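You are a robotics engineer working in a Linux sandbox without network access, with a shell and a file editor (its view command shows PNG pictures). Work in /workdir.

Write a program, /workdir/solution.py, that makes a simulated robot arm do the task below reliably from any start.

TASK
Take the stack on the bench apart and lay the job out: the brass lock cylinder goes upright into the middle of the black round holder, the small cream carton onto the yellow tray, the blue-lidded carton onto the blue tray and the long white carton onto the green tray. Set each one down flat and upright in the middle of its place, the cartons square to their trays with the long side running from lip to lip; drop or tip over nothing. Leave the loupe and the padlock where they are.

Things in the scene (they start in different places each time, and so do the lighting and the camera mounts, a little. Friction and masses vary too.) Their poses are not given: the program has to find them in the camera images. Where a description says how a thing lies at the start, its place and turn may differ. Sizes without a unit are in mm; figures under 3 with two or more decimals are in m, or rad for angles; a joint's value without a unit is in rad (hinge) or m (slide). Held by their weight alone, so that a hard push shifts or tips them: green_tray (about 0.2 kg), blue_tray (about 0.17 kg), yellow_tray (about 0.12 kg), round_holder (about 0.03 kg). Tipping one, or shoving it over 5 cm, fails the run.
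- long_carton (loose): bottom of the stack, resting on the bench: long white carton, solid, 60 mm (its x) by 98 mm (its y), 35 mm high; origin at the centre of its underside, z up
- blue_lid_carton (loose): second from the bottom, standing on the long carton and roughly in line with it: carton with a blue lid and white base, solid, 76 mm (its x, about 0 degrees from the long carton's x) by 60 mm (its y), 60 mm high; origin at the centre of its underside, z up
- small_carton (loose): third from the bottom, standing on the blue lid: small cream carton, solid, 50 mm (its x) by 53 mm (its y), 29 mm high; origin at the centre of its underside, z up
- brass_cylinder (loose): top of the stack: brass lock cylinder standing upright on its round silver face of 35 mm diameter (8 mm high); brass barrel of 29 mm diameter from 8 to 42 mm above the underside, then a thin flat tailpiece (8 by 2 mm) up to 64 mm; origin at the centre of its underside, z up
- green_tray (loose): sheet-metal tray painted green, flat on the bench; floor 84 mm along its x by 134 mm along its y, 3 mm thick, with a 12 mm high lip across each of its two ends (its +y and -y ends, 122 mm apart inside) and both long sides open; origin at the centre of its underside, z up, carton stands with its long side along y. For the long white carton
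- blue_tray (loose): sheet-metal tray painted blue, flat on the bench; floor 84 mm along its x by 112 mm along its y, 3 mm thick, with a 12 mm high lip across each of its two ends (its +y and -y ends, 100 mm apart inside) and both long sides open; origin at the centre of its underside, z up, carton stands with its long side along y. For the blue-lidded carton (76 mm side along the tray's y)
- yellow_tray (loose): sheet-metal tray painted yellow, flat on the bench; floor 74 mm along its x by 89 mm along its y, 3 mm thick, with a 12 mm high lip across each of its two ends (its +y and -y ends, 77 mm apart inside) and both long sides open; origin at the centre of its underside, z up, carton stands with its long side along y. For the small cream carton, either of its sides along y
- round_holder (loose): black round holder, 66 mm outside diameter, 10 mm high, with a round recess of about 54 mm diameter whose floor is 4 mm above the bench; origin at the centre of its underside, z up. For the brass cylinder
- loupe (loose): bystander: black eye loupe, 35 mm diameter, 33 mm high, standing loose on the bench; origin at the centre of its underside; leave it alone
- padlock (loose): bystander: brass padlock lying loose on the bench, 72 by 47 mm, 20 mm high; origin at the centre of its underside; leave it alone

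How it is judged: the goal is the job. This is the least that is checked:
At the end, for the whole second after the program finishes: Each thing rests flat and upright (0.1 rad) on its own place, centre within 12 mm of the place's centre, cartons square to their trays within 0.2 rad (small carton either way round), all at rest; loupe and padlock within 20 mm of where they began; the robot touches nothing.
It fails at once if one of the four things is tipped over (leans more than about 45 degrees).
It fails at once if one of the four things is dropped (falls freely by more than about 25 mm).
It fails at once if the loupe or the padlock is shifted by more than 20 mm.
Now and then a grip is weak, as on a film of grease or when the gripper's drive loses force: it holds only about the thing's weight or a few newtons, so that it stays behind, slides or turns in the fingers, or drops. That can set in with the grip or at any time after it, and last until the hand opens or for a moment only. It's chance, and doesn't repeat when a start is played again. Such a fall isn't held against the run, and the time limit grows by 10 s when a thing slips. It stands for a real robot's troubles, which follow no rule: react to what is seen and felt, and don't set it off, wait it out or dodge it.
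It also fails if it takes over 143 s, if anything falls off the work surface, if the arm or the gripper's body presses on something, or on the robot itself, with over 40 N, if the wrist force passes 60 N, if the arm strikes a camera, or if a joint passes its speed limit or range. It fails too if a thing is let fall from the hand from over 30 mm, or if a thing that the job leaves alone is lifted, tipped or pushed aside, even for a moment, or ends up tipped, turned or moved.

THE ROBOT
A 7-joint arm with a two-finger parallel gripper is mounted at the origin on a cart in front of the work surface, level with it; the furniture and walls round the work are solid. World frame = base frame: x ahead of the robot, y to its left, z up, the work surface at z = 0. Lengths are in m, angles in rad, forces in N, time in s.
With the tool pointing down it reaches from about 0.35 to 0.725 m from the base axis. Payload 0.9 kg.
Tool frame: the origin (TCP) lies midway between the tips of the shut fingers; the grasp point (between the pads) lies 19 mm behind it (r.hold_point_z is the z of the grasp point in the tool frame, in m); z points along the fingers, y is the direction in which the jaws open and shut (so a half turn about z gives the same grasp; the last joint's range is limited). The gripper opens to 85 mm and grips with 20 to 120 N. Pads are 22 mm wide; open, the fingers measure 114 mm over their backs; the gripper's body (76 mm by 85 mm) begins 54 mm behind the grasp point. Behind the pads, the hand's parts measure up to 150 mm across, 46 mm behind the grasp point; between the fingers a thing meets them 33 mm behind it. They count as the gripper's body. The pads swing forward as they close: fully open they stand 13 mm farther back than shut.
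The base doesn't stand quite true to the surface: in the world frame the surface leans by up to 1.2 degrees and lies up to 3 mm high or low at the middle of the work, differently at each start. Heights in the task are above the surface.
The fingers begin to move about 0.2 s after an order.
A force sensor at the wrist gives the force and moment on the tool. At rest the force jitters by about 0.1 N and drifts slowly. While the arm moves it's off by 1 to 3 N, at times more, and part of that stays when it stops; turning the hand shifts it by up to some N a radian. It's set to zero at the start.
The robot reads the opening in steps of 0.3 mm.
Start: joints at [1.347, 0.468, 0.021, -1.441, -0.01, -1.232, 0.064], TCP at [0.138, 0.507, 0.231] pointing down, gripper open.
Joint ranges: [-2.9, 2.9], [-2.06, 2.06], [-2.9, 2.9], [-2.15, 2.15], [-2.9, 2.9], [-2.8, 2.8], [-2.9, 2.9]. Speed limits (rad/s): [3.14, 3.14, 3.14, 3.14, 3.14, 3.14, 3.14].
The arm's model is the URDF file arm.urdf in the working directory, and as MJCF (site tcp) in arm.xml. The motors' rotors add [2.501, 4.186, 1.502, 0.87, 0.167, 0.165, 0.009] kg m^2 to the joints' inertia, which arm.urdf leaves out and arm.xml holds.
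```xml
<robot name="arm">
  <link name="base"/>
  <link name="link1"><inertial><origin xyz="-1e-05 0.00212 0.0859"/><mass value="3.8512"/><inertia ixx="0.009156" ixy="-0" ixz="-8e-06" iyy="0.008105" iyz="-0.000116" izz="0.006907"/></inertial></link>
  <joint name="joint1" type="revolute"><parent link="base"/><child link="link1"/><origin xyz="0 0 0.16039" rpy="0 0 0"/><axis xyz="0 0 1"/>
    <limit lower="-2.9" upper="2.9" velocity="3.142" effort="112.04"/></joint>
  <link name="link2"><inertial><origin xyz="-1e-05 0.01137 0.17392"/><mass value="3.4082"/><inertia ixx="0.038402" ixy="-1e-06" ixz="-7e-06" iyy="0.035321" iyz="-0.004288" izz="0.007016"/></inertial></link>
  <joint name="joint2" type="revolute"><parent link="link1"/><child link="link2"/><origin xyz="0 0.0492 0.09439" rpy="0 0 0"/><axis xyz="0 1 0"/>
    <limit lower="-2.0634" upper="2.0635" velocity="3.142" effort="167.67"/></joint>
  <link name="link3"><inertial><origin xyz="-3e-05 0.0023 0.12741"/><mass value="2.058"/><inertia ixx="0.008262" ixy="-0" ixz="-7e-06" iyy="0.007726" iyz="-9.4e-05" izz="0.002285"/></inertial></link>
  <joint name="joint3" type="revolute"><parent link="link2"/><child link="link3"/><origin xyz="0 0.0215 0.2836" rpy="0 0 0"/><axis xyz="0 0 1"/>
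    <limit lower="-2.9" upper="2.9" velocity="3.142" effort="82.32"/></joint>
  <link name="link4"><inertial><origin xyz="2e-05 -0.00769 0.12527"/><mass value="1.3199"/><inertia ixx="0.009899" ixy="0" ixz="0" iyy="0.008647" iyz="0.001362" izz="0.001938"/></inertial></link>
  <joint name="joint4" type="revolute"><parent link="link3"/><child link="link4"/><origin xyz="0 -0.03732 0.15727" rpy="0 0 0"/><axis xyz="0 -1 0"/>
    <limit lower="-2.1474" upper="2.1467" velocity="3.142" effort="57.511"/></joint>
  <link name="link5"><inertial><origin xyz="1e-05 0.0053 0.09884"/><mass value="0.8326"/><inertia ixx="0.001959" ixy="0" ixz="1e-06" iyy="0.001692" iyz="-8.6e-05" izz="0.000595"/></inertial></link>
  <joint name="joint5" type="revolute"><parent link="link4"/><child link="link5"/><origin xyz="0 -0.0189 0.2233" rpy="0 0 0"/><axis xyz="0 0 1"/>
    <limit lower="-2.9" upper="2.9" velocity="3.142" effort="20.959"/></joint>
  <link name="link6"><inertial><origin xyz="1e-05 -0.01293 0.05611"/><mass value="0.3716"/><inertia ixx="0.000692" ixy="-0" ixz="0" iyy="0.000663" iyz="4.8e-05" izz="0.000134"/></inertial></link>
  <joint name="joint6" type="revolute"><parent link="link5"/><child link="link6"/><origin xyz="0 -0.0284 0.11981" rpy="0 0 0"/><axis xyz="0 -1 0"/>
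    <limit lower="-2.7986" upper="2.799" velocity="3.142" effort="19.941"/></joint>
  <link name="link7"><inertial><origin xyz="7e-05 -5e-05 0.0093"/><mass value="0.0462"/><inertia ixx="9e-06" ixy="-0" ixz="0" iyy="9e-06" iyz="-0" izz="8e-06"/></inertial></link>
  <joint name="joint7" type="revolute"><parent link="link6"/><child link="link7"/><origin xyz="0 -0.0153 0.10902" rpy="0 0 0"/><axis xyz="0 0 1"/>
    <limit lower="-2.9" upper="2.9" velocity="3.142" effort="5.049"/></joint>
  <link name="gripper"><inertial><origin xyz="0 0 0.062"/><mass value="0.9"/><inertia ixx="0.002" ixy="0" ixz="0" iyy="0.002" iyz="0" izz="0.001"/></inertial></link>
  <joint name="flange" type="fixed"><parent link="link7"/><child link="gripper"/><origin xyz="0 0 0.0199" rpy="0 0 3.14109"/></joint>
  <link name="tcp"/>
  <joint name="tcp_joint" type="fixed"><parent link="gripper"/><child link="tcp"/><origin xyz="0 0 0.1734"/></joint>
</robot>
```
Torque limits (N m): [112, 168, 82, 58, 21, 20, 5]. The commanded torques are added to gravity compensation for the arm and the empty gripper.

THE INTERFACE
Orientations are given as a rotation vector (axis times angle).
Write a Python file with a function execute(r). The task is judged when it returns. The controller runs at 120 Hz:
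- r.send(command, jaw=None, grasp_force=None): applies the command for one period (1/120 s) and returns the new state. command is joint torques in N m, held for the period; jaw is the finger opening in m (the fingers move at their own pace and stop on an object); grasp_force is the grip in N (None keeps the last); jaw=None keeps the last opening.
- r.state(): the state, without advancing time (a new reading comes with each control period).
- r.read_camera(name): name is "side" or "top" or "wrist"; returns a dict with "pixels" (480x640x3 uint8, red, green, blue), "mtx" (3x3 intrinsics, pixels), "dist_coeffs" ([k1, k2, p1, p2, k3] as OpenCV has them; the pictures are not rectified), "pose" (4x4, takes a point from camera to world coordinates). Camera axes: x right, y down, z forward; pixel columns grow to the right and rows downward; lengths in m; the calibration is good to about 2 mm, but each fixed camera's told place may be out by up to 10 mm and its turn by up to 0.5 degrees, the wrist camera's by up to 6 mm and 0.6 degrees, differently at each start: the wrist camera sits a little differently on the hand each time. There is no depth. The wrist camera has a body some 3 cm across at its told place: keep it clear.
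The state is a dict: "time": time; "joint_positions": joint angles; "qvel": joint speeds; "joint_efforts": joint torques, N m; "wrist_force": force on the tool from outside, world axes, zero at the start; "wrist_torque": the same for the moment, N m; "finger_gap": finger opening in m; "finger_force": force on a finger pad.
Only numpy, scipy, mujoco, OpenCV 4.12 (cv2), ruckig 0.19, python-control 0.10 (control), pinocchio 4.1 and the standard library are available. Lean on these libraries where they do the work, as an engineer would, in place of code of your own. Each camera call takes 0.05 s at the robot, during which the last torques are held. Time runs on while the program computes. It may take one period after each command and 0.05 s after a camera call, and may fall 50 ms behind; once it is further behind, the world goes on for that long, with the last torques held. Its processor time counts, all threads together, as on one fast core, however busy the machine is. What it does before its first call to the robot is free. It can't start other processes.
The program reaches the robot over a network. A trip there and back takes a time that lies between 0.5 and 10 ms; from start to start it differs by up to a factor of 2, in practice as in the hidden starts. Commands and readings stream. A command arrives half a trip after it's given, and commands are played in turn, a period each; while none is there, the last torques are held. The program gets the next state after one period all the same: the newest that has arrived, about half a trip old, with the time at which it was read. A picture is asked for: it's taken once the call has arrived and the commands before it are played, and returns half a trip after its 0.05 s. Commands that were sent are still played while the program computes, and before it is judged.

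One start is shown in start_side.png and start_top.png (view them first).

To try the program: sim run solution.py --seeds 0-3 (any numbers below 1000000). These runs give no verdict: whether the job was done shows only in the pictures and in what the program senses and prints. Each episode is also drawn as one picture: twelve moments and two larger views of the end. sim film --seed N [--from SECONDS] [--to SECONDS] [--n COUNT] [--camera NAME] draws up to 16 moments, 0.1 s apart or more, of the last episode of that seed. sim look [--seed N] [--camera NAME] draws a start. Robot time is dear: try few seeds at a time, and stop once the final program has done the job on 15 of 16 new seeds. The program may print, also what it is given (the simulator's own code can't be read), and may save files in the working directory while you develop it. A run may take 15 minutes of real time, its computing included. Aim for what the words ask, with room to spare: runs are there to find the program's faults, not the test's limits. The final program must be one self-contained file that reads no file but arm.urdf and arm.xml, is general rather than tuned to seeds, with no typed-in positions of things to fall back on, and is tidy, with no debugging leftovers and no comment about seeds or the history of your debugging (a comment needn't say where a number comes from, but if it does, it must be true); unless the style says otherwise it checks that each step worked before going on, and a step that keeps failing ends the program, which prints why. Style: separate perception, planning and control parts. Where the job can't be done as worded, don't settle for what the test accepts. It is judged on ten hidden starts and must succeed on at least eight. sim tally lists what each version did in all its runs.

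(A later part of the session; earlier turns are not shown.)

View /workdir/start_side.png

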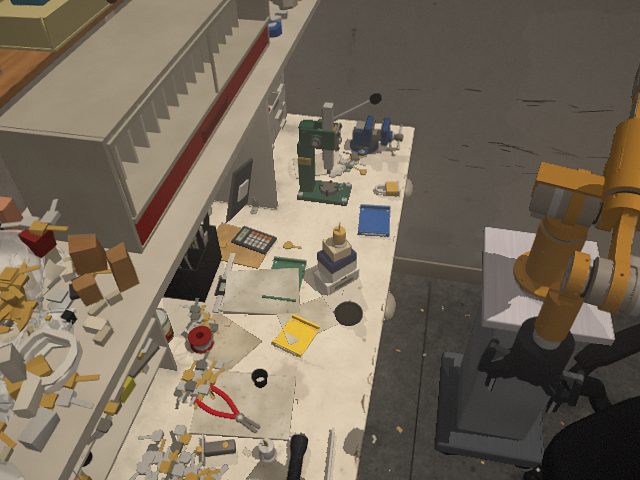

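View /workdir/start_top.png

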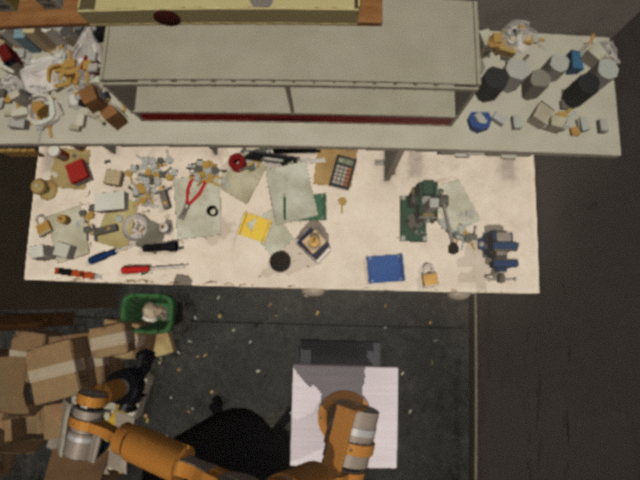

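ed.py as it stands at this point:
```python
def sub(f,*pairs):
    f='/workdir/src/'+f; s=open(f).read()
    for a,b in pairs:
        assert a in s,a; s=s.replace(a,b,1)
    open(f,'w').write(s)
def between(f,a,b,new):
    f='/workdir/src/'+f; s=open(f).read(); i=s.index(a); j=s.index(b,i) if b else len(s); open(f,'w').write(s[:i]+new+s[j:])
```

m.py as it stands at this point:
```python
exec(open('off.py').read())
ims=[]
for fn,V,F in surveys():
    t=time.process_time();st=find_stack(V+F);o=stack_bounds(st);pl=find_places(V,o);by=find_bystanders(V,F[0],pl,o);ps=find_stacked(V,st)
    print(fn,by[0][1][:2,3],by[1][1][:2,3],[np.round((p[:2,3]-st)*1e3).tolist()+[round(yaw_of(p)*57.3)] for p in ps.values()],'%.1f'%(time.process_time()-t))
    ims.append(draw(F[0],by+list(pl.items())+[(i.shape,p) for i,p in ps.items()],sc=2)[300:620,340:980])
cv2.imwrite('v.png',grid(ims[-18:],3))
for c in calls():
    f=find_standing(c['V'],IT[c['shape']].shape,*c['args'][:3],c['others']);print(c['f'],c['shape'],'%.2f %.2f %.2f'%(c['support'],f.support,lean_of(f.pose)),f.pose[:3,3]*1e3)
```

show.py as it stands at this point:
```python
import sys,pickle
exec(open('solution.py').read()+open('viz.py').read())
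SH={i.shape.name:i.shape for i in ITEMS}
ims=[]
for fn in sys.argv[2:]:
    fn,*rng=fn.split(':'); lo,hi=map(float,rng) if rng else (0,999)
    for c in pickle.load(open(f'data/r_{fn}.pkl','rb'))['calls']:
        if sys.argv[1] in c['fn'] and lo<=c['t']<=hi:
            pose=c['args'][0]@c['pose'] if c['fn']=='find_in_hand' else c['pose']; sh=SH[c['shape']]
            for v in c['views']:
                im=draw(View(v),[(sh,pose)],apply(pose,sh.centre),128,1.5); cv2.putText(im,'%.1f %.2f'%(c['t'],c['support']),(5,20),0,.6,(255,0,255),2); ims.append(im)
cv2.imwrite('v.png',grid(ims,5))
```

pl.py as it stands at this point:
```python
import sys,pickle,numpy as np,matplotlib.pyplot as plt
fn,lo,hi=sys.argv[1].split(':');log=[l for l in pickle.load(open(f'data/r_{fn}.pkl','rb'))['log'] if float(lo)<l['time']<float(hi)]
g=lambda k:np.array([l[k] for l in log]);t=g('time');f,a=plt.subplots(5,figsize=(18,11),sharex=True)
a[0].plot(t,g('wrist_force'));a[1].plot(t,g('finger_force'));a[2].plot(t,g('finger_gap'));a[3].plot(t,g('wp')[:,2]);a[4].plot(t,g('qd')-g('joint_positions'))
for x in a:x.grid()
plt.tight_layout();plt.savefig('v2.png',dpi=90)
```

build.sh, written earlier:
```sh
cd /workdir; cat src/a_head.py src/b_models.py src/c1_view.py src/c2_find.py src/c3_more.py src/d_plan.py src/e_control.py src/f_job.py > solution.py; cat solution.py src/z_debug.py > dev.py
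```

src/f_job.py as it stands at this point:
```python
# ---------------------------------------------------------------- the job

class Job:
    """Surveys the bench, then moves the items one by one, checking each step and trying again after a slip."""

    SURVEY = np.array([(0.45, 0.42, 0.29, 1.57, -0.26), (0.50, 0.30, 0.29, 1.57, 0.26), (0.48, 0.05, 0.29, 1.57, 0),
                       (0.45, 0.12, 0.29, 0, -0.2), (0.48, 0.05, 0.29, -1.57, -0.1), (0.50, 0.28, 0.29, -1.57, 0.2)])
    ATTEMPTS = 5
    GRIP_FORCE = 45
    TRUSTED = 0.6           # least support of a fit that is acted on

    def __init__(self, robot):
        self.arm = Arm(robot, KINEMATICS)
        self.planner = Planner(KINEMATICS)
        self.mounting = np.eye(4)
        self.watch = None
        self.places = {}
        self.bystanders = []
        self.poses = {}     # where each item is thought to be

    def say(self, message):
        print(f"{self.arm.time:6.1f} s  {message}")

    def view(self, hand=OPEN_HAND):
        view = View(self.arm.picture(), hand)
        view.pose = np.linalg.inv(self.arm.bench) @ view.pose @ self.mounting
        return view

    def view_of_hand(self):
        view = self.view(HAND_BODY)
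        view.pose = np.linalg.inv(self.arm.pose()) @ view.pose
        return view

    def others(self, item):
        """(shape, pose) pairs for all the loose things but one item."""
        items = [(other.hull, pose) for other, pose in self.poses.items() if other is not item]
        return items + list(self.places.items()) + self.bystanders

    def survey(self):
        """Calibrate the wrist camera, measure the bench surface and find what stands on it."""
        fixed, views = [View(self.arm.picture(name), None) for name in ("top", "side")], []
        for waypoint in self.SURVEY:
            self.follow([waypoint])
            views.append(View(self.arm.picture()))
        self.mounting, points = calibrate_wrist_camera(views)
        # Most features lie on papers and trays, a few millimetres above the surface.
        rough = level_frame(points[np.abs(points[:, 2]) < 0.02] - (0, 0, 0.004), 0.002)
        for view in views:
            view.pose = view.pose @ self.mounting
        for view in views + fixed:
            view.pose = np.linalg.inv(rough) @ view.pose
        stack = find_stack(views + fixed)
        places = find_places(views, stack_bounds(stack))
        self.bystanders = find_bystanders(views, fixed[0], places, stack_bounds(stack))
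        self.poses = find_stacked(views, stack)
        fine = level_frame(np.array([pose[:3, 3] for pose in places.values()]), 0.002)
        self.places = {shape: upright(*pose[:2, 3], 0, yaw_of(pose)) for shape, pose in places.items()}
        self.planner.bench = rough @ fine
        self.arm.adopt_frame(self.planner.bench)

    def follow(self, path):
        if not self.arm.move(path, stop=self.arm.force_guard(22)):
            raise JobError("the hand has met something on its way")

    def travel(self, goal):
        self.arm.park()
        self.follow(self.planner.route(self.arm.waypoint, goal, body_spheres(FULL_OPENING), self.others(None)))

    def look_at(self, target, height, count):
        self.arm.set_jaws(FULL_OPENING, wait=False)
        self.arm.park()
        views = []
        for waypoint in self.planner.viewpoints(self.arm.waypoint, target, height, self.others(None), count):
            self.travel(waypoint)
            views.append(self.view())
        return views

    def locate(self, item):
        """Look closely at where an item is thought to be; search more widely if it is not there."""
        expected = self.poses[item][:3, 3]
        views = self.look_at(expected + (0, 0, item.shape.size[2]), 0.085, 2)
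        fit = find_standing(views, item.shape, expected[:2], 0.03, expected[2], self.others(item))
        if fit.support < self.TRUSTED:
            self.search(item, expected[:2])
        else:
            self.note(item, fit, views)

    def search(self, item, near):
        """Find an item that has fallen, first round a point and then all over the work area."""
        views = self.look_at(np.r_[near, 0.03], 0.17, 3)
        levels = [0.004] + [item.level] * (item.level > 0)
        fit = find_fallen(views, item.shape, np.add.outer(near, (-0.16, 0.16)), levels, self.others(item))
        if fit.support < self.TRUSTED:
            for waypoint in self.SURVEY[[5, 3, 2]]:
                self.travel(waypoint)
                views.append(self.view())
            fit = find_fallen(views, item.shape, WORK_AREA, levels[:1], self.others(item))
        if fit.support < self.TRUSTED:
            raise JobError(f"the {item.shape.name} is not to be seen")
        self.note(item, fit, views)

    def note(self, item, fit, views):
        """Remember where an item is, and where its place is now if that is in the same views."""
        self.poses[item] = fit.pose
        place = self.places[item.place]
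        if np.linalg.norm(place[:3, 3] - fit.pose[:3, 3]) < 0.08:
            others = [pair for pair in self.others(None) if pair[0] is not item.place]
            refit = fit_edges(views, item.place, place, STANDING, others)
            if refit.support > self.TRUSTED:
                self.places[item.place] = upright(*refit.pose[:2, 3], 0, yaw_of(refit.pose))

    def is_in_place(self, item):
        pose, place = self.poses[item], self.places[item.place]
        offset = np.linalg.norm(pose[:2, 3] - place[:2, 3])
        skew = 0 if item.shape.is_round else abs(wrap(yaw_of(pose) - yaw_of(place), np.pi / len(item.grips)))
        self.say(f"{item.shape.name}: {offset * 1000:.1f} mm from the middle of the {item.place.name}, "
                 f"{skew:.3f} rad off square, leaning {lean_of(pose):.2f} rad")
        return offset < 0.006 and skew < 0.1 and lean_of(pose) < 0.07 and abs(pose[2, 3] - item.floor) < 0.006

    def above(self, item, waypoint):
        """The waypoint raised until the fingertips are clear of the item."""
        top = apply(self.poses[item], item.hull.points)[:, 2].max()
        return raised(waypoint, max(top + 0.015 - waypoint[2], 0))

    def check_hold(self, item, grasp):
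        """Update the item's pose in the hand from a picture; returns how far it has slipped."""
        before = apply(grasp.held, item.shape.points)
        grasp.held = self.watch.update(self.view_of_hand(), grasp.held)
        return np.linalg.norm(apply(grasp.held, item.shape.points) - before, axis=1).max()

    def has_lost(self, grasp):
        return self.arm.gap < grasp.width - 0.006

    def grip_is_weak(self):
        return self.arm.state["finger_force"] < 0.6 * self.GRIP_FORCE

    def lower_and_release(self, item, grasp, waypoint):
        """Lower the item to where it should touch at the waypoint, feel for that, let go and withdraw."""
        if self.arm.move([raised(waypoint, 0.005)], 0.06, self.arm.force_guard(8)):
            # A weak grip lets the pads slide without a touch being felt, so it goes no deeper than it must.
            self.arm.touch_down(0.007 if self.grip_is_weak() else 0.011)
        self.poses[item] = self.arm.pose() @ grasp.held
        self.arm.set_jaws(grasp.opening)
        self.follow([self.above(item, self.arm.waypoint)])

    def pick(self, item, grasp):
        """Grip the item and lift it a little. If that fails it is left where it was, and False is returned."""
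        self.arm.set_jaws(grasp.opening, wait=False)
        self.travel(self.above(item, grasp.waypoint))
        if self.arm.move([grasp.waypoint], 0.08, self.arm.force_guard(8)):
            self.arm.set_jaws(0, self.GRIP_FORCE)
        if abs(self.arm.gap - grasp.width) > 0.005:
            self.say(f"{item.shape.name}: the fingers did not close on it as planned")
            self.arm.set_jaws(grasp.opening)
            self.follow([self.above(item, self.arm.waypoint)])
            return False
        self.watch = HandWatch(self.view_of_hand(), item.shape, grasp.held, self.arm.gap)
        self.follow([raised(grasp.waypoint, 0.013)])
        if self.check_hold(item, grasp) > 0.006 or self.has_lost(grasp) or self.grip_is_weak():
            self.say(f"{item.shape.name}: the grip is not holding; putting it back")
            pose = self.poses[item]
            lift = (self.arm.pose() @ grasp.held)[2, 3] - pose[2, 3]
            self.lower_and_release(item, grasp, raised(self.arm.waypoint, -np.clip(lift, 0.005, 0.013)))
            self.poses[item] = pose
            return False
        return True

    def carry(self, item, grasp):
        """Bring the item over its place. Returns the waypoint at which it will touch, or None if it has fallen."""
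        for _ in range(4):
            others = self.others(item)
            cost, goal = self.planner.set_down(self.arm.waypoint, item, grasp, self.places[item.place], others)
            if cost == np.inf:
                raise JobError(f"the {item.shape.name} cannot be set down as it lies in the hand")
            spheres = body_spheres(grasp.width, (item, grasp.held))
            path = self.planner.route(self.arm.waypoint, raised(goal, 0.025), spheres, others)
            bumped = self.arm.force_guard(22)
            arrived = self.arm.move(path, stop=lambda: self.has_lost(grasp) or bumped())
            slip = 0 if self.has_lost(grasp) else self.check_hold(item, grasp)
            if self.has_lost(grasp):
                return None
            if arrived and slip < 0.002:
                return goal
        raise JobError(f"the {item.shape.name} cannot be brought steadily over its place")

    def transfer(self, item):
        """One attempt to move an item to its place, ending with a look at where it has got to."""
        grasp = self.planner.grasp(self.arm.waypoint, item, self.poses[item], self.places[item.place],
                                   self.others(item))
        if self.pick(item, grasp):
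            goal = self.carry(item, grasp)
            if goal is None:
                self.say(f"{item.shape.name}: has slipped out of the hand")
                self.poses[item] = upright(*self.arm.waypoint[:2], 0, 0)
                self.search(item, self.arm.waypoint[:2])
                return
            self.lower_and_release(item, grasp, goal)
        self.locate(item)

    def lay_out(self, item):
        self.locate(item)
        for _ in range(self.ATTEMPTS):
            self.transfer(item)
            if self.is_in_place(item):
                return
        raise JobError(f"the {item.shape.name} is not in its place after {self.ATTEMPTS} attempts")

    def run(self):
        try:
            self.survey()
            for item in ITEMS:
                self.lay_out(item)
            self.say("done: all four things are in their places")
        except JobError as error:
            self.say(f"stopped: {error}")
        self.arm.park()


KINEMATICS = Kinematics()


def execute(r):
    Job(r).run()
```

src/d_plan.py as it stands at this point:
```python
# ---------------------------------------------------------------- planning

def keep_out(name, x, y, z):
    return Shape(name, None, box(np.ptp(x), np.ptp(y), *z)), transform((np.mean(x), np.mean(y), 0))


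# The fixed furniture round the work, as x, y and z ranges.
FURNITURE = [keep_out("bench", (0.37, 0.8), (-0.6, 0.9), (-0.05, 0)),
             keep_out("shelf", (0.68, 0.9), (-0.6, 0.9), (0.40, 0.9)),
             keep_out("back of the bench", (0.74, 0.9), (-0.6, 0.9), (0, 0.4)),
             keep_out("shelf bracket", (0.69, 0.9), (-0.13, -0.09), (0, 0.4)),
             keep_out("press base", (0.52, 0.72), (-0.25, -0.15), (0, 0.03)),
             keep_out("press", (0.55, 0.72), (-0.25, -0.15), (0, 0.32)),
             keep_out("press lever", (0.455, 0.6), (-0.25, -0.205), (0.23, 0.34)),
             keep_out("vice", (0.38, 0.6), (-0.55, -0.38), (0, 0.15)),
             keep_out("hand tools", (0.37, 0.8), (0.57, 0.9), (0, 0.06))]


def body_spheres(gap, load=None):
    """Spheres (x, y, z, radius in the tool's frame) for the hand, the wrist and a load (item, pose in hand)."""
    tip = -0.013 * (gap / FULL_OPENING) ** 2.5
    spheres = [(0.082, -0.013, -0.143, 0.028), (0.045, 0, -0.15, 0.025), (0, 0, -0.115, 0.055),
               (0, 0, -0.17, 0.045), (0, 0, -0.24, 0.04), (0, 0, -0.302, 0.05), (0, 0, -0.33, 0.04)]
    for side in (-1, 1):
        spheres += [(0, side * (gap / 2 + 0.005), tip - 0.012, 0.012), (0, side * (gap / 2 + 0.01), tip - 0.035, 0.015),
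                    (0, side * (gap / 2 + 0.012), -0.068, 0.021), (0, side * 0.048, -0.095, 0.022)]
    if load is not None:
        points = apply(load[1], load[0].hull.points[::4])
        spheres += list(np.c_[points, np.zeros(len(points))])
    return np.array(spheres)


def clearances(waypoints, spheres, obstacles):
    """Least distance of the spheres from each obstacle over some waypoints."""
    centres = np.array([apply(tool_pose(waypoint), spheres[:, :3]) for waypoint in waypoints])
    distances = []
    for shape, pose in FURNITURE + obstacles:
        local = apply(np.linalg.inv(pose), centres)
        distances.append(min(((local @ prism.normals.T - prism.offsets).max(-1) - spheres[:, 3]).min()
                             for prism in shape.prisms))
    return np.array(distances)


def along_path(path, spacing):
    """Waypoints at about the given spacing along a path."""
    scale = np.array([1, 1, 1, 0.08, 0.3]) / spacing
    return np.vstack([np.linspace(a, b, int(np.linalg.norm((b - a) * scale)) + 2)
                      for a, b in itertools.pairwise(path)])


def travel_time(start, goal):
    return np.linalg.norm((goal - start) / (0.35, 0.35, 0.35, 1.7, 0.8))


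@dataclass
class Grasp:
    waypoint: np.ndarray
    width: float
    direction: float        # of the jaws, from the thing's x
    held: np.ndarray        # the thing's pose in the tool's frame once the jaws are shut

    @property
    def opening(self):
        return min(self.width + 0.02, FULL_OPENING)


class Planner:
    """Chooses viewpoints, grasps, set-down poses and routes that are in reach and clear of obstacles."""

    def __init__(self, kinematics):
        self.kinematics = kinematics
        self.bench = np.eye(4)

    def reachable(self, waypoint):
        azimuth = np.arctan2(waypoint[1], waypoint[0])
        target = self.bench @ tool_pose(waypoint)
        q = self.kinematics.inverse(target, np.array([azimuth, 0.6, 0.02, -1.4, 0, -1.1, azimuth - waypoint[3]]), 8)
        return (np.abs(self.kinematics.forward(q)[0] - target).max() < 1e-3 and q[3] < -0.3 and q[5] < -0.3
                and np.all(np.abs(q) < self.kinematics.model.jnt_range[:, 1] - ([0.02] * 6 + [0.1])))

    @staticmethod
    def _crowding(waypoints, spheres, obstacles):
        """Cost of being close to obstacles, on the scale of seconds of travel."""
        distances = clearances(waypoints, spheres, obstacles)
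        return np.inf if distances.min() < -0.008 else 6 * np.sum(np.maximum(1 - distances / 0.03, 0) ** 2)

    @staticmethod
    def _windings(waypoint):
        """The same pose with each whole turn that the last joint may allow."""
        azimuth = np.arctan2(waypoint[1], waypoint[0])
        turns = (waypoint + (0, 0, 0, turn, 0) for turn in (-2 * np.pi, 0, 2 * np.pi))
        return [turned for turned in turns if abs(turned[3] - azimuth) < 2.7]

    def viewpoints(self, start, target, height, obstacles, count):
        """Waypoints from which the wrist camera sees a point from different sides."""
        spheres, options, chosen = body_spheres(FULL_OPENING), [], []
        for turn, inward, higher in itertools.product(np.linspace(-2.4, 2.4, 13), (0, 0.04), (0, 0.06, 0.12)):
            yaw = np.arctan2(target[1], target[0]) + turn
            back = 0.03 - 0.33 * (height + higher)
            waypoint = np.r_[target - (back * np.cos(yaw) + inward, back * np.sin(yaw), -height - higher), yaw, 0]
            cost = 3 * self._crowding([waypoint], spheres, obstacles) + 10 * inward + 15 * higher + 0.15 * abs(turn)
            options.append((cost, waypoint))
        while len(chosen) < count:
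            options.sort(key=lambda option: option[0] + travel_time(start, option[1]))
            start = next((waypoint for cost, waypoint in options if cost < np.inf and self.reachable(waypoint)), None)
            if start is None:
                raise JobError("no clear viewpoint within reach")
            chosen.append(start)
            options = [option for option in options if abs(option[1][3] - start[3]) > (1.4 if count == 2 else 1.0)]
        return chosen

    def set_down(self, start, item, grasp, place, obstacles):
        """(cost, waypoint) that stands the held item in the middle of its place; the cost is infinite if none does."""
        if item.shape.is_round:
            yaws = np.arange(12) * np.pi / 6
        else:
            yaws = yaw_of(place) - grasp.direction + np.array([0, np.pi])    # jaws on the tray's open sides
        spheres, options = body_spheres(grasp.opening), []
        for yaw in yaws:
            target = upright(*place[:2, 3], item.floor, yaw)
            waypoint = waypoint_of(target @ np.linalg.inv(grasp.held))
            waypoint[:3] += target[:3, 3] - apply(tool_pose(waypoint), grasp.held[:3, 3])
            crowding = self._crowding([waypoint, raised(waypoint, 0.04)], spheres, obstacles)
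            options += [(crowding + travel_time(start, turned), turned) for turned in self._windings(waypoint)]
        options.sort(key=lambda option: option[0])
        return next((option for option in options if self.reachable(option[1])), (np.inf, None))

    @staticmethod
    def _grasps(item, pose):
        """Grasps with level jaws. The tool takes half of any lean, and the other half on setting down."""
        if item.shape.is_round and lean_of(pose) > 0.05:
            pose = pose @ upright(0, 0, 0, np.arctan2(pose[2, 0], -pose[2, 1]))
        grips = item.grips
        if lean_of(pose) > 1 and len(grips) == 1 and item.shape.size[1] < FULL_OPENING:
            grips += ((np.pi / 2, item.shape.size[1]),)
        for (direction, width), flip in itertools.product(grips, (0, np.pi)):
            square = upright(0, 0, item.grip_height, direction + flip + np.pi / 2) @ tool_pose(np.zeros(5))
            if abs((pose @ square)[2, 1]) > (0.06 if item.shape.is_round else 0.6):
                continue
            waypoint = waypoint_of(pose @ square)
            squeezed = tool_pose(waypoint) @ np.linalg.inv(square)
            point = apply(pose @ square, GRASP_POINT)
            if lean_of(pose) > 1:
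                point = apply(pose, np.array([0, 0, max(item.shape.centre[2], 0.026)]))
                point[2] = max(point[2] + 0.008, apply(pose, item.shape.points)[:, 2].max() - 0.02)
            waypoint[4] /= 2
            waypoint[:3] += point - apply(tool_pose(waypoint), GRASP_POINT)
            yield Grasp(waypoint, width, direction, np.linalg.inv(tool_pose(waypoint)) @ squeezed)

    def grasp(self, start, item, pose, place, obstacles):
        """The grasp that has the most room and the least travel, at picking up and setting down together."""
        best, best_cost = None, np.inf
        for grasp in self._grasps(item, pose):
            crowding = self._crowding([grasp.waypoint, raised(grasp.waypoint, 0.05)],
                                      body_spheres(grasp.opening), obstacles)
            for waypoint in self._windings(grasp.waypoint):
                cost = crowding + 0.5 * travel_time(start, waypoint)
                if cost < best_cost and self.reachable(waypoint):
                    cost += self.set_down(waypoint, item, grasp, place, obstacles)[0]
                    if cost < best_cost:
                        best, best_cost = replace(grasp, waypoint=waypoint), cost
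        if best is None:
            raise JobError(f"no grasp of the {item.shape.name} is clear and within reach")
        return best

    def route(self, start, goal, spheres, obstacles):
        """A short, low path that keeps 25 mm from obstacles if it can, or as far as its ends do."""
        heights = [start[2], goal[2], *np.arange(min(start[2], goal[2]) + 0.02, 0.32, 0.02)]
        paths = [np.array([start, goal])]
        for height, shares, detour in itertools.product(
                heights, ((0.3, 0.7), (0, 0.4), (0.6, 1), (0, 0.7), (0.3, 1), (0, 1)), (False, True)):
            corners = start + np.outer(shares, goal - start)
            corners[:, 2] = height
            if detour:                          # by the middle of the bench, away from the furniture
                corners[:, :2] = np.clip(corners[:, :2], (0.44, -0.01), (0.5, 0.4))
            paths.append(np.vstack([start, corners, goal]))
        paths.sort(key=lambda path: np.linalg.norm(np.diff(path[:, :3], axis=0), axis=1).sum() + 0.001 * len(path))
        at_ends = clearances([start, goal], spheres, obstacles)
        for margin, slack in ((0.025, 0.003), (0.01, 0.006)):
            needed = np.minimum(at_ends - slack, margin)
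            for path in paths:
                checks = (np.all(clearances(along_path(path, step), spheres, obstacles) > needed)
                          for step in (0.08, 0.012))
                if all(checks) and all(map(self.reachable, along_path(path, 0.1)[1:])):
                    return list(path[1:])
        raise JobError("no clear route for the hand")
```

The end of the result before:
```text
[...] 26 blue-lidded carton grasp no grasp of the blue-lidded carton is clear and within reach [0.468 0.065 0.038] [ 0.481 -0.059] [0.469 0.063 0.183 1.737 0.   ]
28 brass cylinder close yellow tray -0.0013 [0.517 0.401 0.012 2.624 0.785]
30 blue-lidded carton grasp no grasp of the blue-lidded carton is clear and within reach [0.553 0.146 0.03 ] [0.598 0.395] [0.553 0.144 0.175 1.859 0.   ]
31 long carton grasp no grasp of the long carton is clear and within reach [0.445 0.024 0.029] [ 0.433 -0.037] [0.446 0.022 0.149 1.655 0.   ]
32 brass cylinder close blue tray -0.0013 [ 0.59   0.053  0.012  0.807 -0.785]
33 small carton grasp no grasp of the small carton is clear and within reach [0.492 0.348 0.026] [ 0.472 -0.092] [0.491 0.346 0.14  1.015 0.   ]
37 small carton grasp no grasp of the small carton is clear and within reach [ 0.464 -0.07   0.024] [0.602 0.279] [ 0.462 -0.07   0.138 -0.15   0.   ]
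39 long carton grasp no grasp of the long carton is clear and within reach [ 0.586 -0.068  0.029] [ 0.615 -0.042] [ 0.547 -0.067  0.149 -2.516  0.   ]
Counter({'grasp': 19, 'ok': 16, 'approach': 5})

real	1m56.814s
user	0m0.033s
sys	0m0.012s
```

```bash
cd /workdir; python - <<'E'
from ed import *
between('f_job.py','    def carry','    def transfer','''    def goal(self, item, grasp):
        """The waypoint at which the item, as it lies in the hand now, will touch its place."""
        cost, goal = self.planner.set_down(self.arm.waypoint, item, grasp, self.places[item.place], self.others(item))
        if cost == np.inf:
            raise JobError(f"the {item.shape.name} cannot be set down as it lies in the hand")
        return goal

    def carry(self, item, grasp):
        """Bring the item over its place. Returns the waypoint at which it will touch, or None if it has fallen."""
        goal = self.goal(item, grasp)
        for _ in range(self.ATTEMPTS):
            spheres = body_spheres(grasp.width, (item, grasp.held))
            path = self.planner.route(self.arm.waypoint, raised(goal, 0.025), spheres, self.others(item))
            bumped = self.arm.force_guard(22)
            self.arm.move(path, stop=lambda: self.has_lost(grasp) or bumped())
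            slip = self.check_hold(item, grasp)
            if self.has_lost(grasp):
                return None
            if slip > 0:
                self.say(f"{item.shape.name}: has slipped {slip * 1000:.0f} mm in the fingers")
                goal = self.goal(item, grasp)
            if np.all(np.abs(goal - self.arm.waypoint) < (0.01, 0.01, 0.04, 0.05, 0.1)):
                return goal
        raise JobError(f"the {item.shape.name} cannot be brought steadily over its place")

''')
sub('d_plan.py',('''            paths.append(np.vstack([start, corners''','''                corners[:, 4] = 0
            paths.append(np.vstack([start, corners'''))
E
sh build.sh; cat dev.py - > inj.py <<'E'

def _inject(J):
    carry=J.carry; tr=J.arm._track; S=dict(t=None,done=set())
    def c(item,grasp):
        if item not in S['done']: S['done'].add(item); S['t']=J.arm.time+np.random.uniform(.3,1.2); S['w']=grasp.width
        return carry(item,grasp)
    def t(w):
        if S['t'] and J.arm.time>S['t']:
            J.arm.jaw=S['w']+.004
            if J.arm.time>S['t']+.15: J.arm.jaw=0; S['t']=None; print('      INJECT',J.arm.time,w*1e3)
        tr(w)
    J.carry=c; J.arm._track=t
E
sim run inj.py --seeds 7,8
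cat > m.py <<'E'
exec(open('off.py').read())
R=[]
for fn,V,F in surveys():
    X,Z,Y=np.meshgrid(np.arange(.65,.73,.001),np.arange(.38,.5,.001),np.arange(-.05,.5,.01),indexing='ij');P=np.stack([X,Y,Z],-1);sc=1
    for v in F:
        g=v.pixels.astype('f4').mean(2);sc=sc*np.maximum(np.median(sample(g,v.project(P-(.003,0,0)))-sample(g,v.project(P+(.003,0,0))),-1),0)
    k=np.unravel_index(sc.argmax(),sc.shape);R.append(P[k][0,[0,2]])
print(np.unique(R,axis=0).T,np.median(R,0))
E
python m.py; python show.py '' 216793489:50:54 216791733:55:64 216812348:33:40 216812348:68:70
```

View /workdir/v.png

```text
seed 7: stopped at 75.90 s: the force at the wrist passed 60 N (75.9 s, 5.77 s of it while the program computed)
  peaks (forces smoothed over 0.04 s; joint_speed as a share of its limit): {'wrist_N': 62.08, 'joint_speed': 0.66}
  printed:
          . 8.9 find_standing brass cylinder sup 0.88 [532.2 198.8 123.9] lean 0.00 cpu 0.06
          . 8.9 find_standing small carton sup 0.88 [530.8 201.6  95.4] lean 0.00 cpu 0.15
          . 8.9 find_standing blue-lidded carton sup 0.69 [532.1 198.5  34.9] lean 0.00 cpu 0.34
          . 14.8 find_standing brass cylinder sup 0.85 [531.9 200.  123.1] lean 0.00 cpu 0.06
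          INJECT 18.4417 [502.6 115.5 153.  535.2   0. ]
          . 18.9 hand steady 0.10/31 d [0. 0. 0.] rot 0.0
      18.9 s  brass cylinder: has slipped out of the hand
          . 23.0 find_fallen brass cylinder sup 0.92 [495.9  96.5   0.1] lean 0.01 cpu 0.76
      23.0 s  brass cylinder: 123.9 mm from the middle of the round holder, 0.000 rad off square, leaning 0.01 rad
          . 28.5 hand steady 0.06/32 d [ 0.7 -0.2  3.1] rot 0.8
      28.5 s  brass cylinder: has slipped 4 mm in the fingers
          . touch True at 2.5 mm
          . 33.4 find_standing brass cylinder sup 0.80 [455.7 -19.9   5.8] lean 0.00 cpu 0.05
      33.4 s  brass cylinder: 0.5 mm from the middle of the round holder, 0.000 rad off square, leaning 0.00 rad
          . 36.6 find_standing small carton sup 0.99 [530.2 201.8  95.2] lean 0.00 cpu 0.16
          INJECT 40.8417 [ 482.4  281.4  111.  1307.8    0. ]
          . 41.3 hand steady 0.18/33 d [0. 0. 0.] rot 0.0
      41.3 s  small carton: has slipped out of the hand
          . 45.5 find_fallen small carton sup 0.91 [502.  369.6   9.3] lean 0.27 cpu 1.46
      45.5 s  small carton: 63.7 mm from the middle of the yellow tray, 0.290 rad off square, leaning 0.27 rad
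          . touch True at 3.1 mm
          . 56.3 find_standing small carton sup 0.93 [452.5 329.    3.8] lean 0.00 cpu 0.16
      56.3 s  small carton: 1.1 mm from the middle of the yellow tray, 0.008 rad off square, leaning 0.00 rad
          . 59.4 find_standing blue-lidded carton sup 0.89 [532.3 199.4  34. ] lean 0.00 cpu 0.20
          INJECT 64.2083 [ 610.9  330.1   46.8 1408.6    0. ]
          . 64.5 hand steady 0.15/46 d [-0.9 -0.3 26.4] rot 0.3
      64.5 s  blue-lidded carton: has slipped 27 mm in the fingers
          . 68.4 find_standing blue-lidded carton sup 0.92 [615.  335.7   1.6] lean 0.00 cpu 0.21
      68.4 s  blue-lidded carton: 0.3 mm from the middle of the blue tray, 0.005 rad off square, leaning 0.00 rad
          . 71.6 find_standing long carton sup 0.93 [534.7 202.7   0.6] lean 0.00 cpu 0.22
          INJECT 75.4833 [ 544.9  130.6   31.  1136.8   -0. ]
          ! weak at 18.50 z 0.152
          ! weak at 28.46 z 0.046
          ! weak at 40.90 z 0.111
          ! weak at 64.27 z 0.045
          ! weak at 75.54 z 0.031
    /workdir/data/r_217004044.pkl
seed 8: ran (26.07 s, 3.57 s of it while the program computed)
  peaks (forces smoothed over 0.04 s; joint_speed as a share of its limit): {'wrist_N': 8.49, 'joint_speed': 0.66}
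  printed:
          . 8.9 find_standing brass cylinder sup 0.85 [499.1 276.7 123.8] lean 0.00 cpu 0.05
          . 8.9 find_standing small carton sup 0.92 [494.  276.2  95.6] lean 0.00 cpu 0.14
          . 8.9 find_standing blue-lidded carton sup 0.80 [493.5 277.7  36.1] lean 0.00 cpu 0.22
          . 14.8 find_standing brass cylinder sup 0.93 [498.4 277.3 124.5] lean 0.00 cpu 0.06
          INJECT 19.1583 [458.7  49.8  79.6 955.   -0. ]
          . 19.6 hand steady 0.15/33 d [-9.6  0.1 -0.7] rot 18.5
      19.6 s  brass cylinder: has slipped out of the hand
          . 23.9 find_fallen brass cylinder sup 0.76 [454.2 -12.   22.9] lean 1.52 cpu 0.78
      23.9 s  brass cylinder: 10.9 mm from the middle of the round holder, 0.000 rad off square, leaning 1.52 rad
      23.9 s  stopped: no grasp of the brass cylinder is clear and within reach
          ! weak at 19.22 z 0.070
    /workdir/data/r_216933828.pkl
seed 7 drawn, picture: /workdir/pics/film_23_7.png
seed 8 drawn, picture: /workdir/pics/film_23_8.png
2 run
[[0.692 0.704 0.706 0.719 0.728 0.729 0.729 0.729 0.729 0.729]
 [0.441 0.404 0.38  0.485 0.477 0.454 0.472 0.474 0.476 0.48 ]] [0.729 0.474]
```

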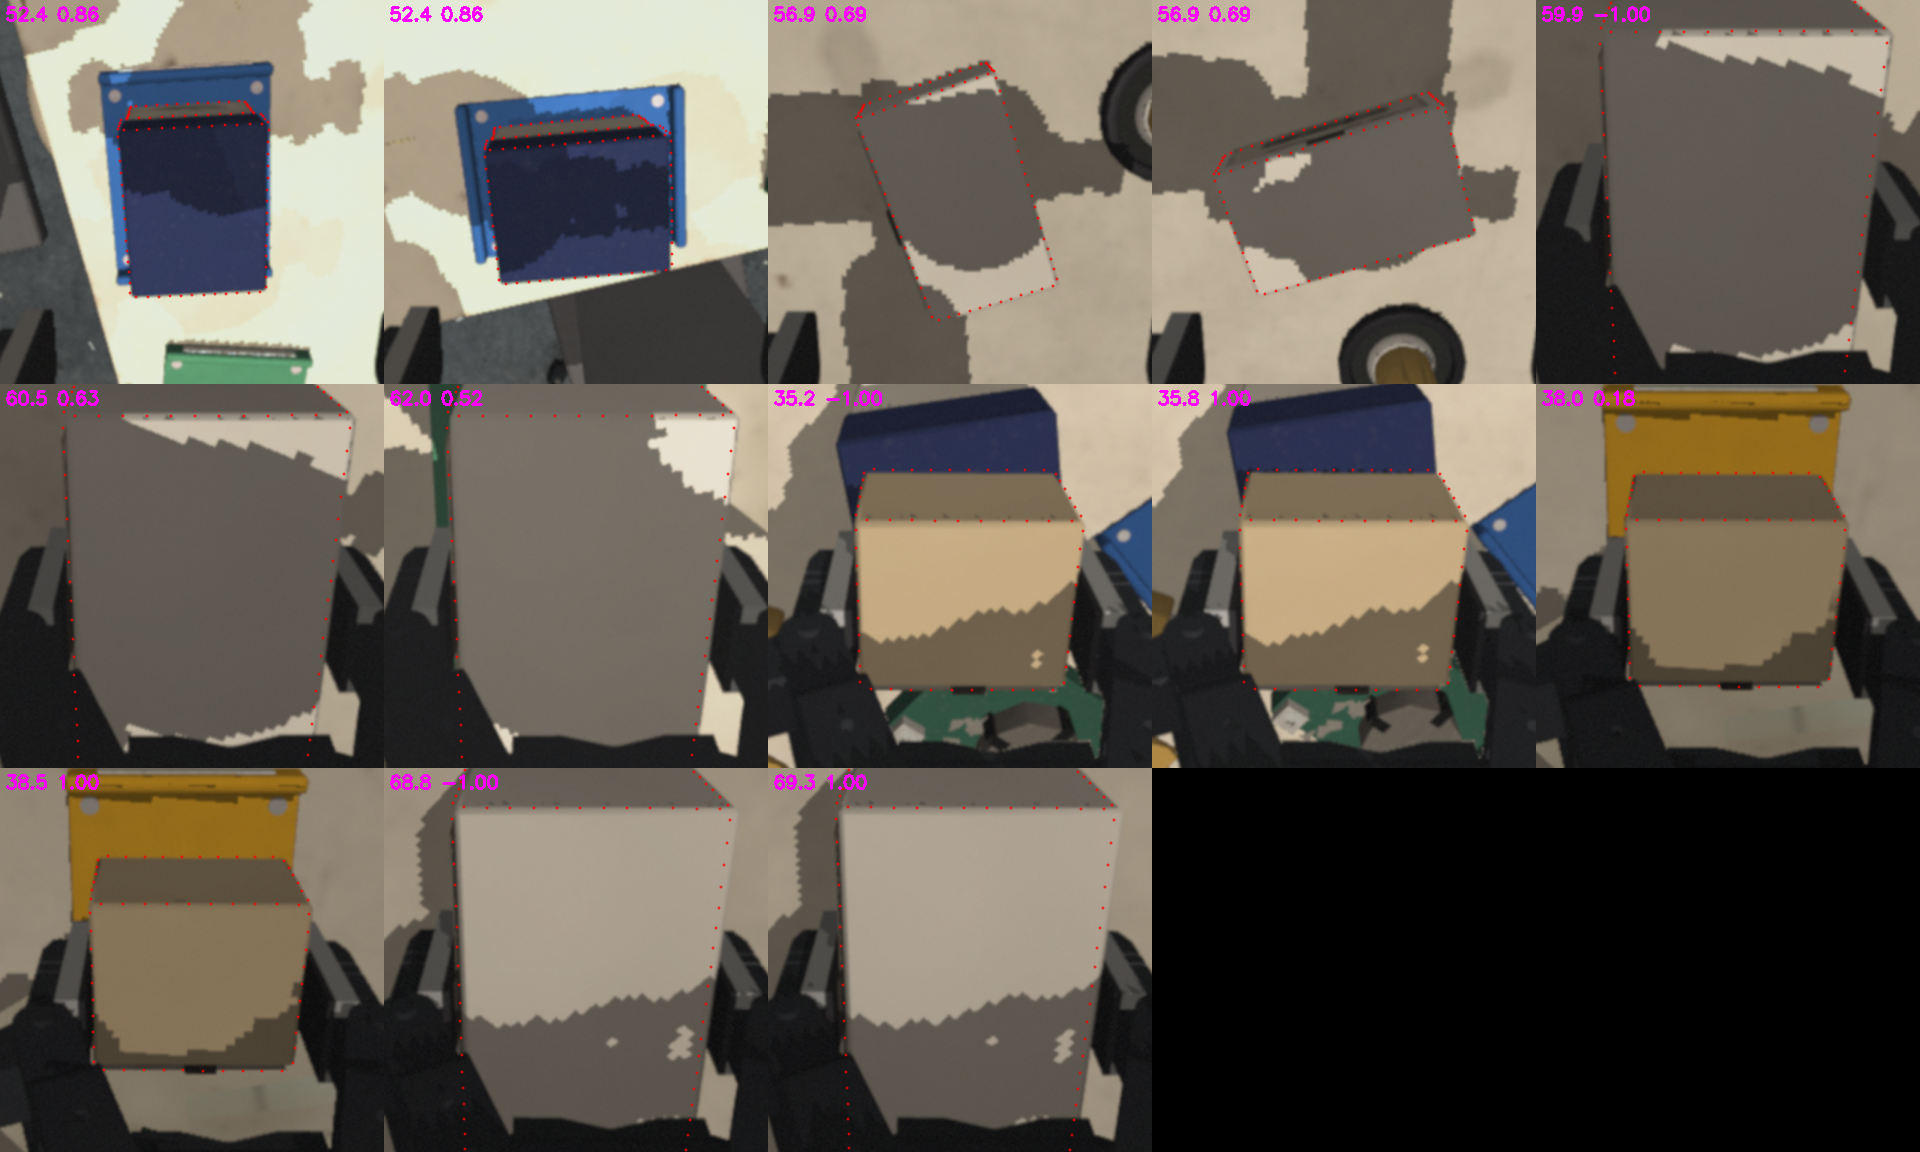

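```bash
cd /workdir; python pl.py 217004044:74.5:77; sim film --seed 7 --from 75.3 --to 75.9 --n 6 --camera wrist; python show.py fallen 216933828 217004044
sed -i 's/np.arange(.65,.73,.001)/np.arange(.65,.715,.001)/; s/np.maximum(np.median(sample(g,v.project(P-(.003,0,0)))-sample(g,v.project(P+(.003,0,0))),-1),0)/np.median(abs(sample(g,v.project(P-(.003,0,0)))-sample(g,v.project(P+(.003,0,0)))),-1)/' m.py; python m.py; cp $(ls -t pics/* | head -1) v3.png
```

View /workdir/v2.png

View /workdir/v3.png

View /workdir/v.png

```text
picture: /workdir/pics/part_0_7.png
[[0.658 0.664 0.665 0.667 0.669 0.671 0.672 0.702 0.704 0.714]
 [0.492 0.48  0.486 0.478 0.477 0.476 0.478 0.43  0.407 0.384]] [0.669 0.478]
```

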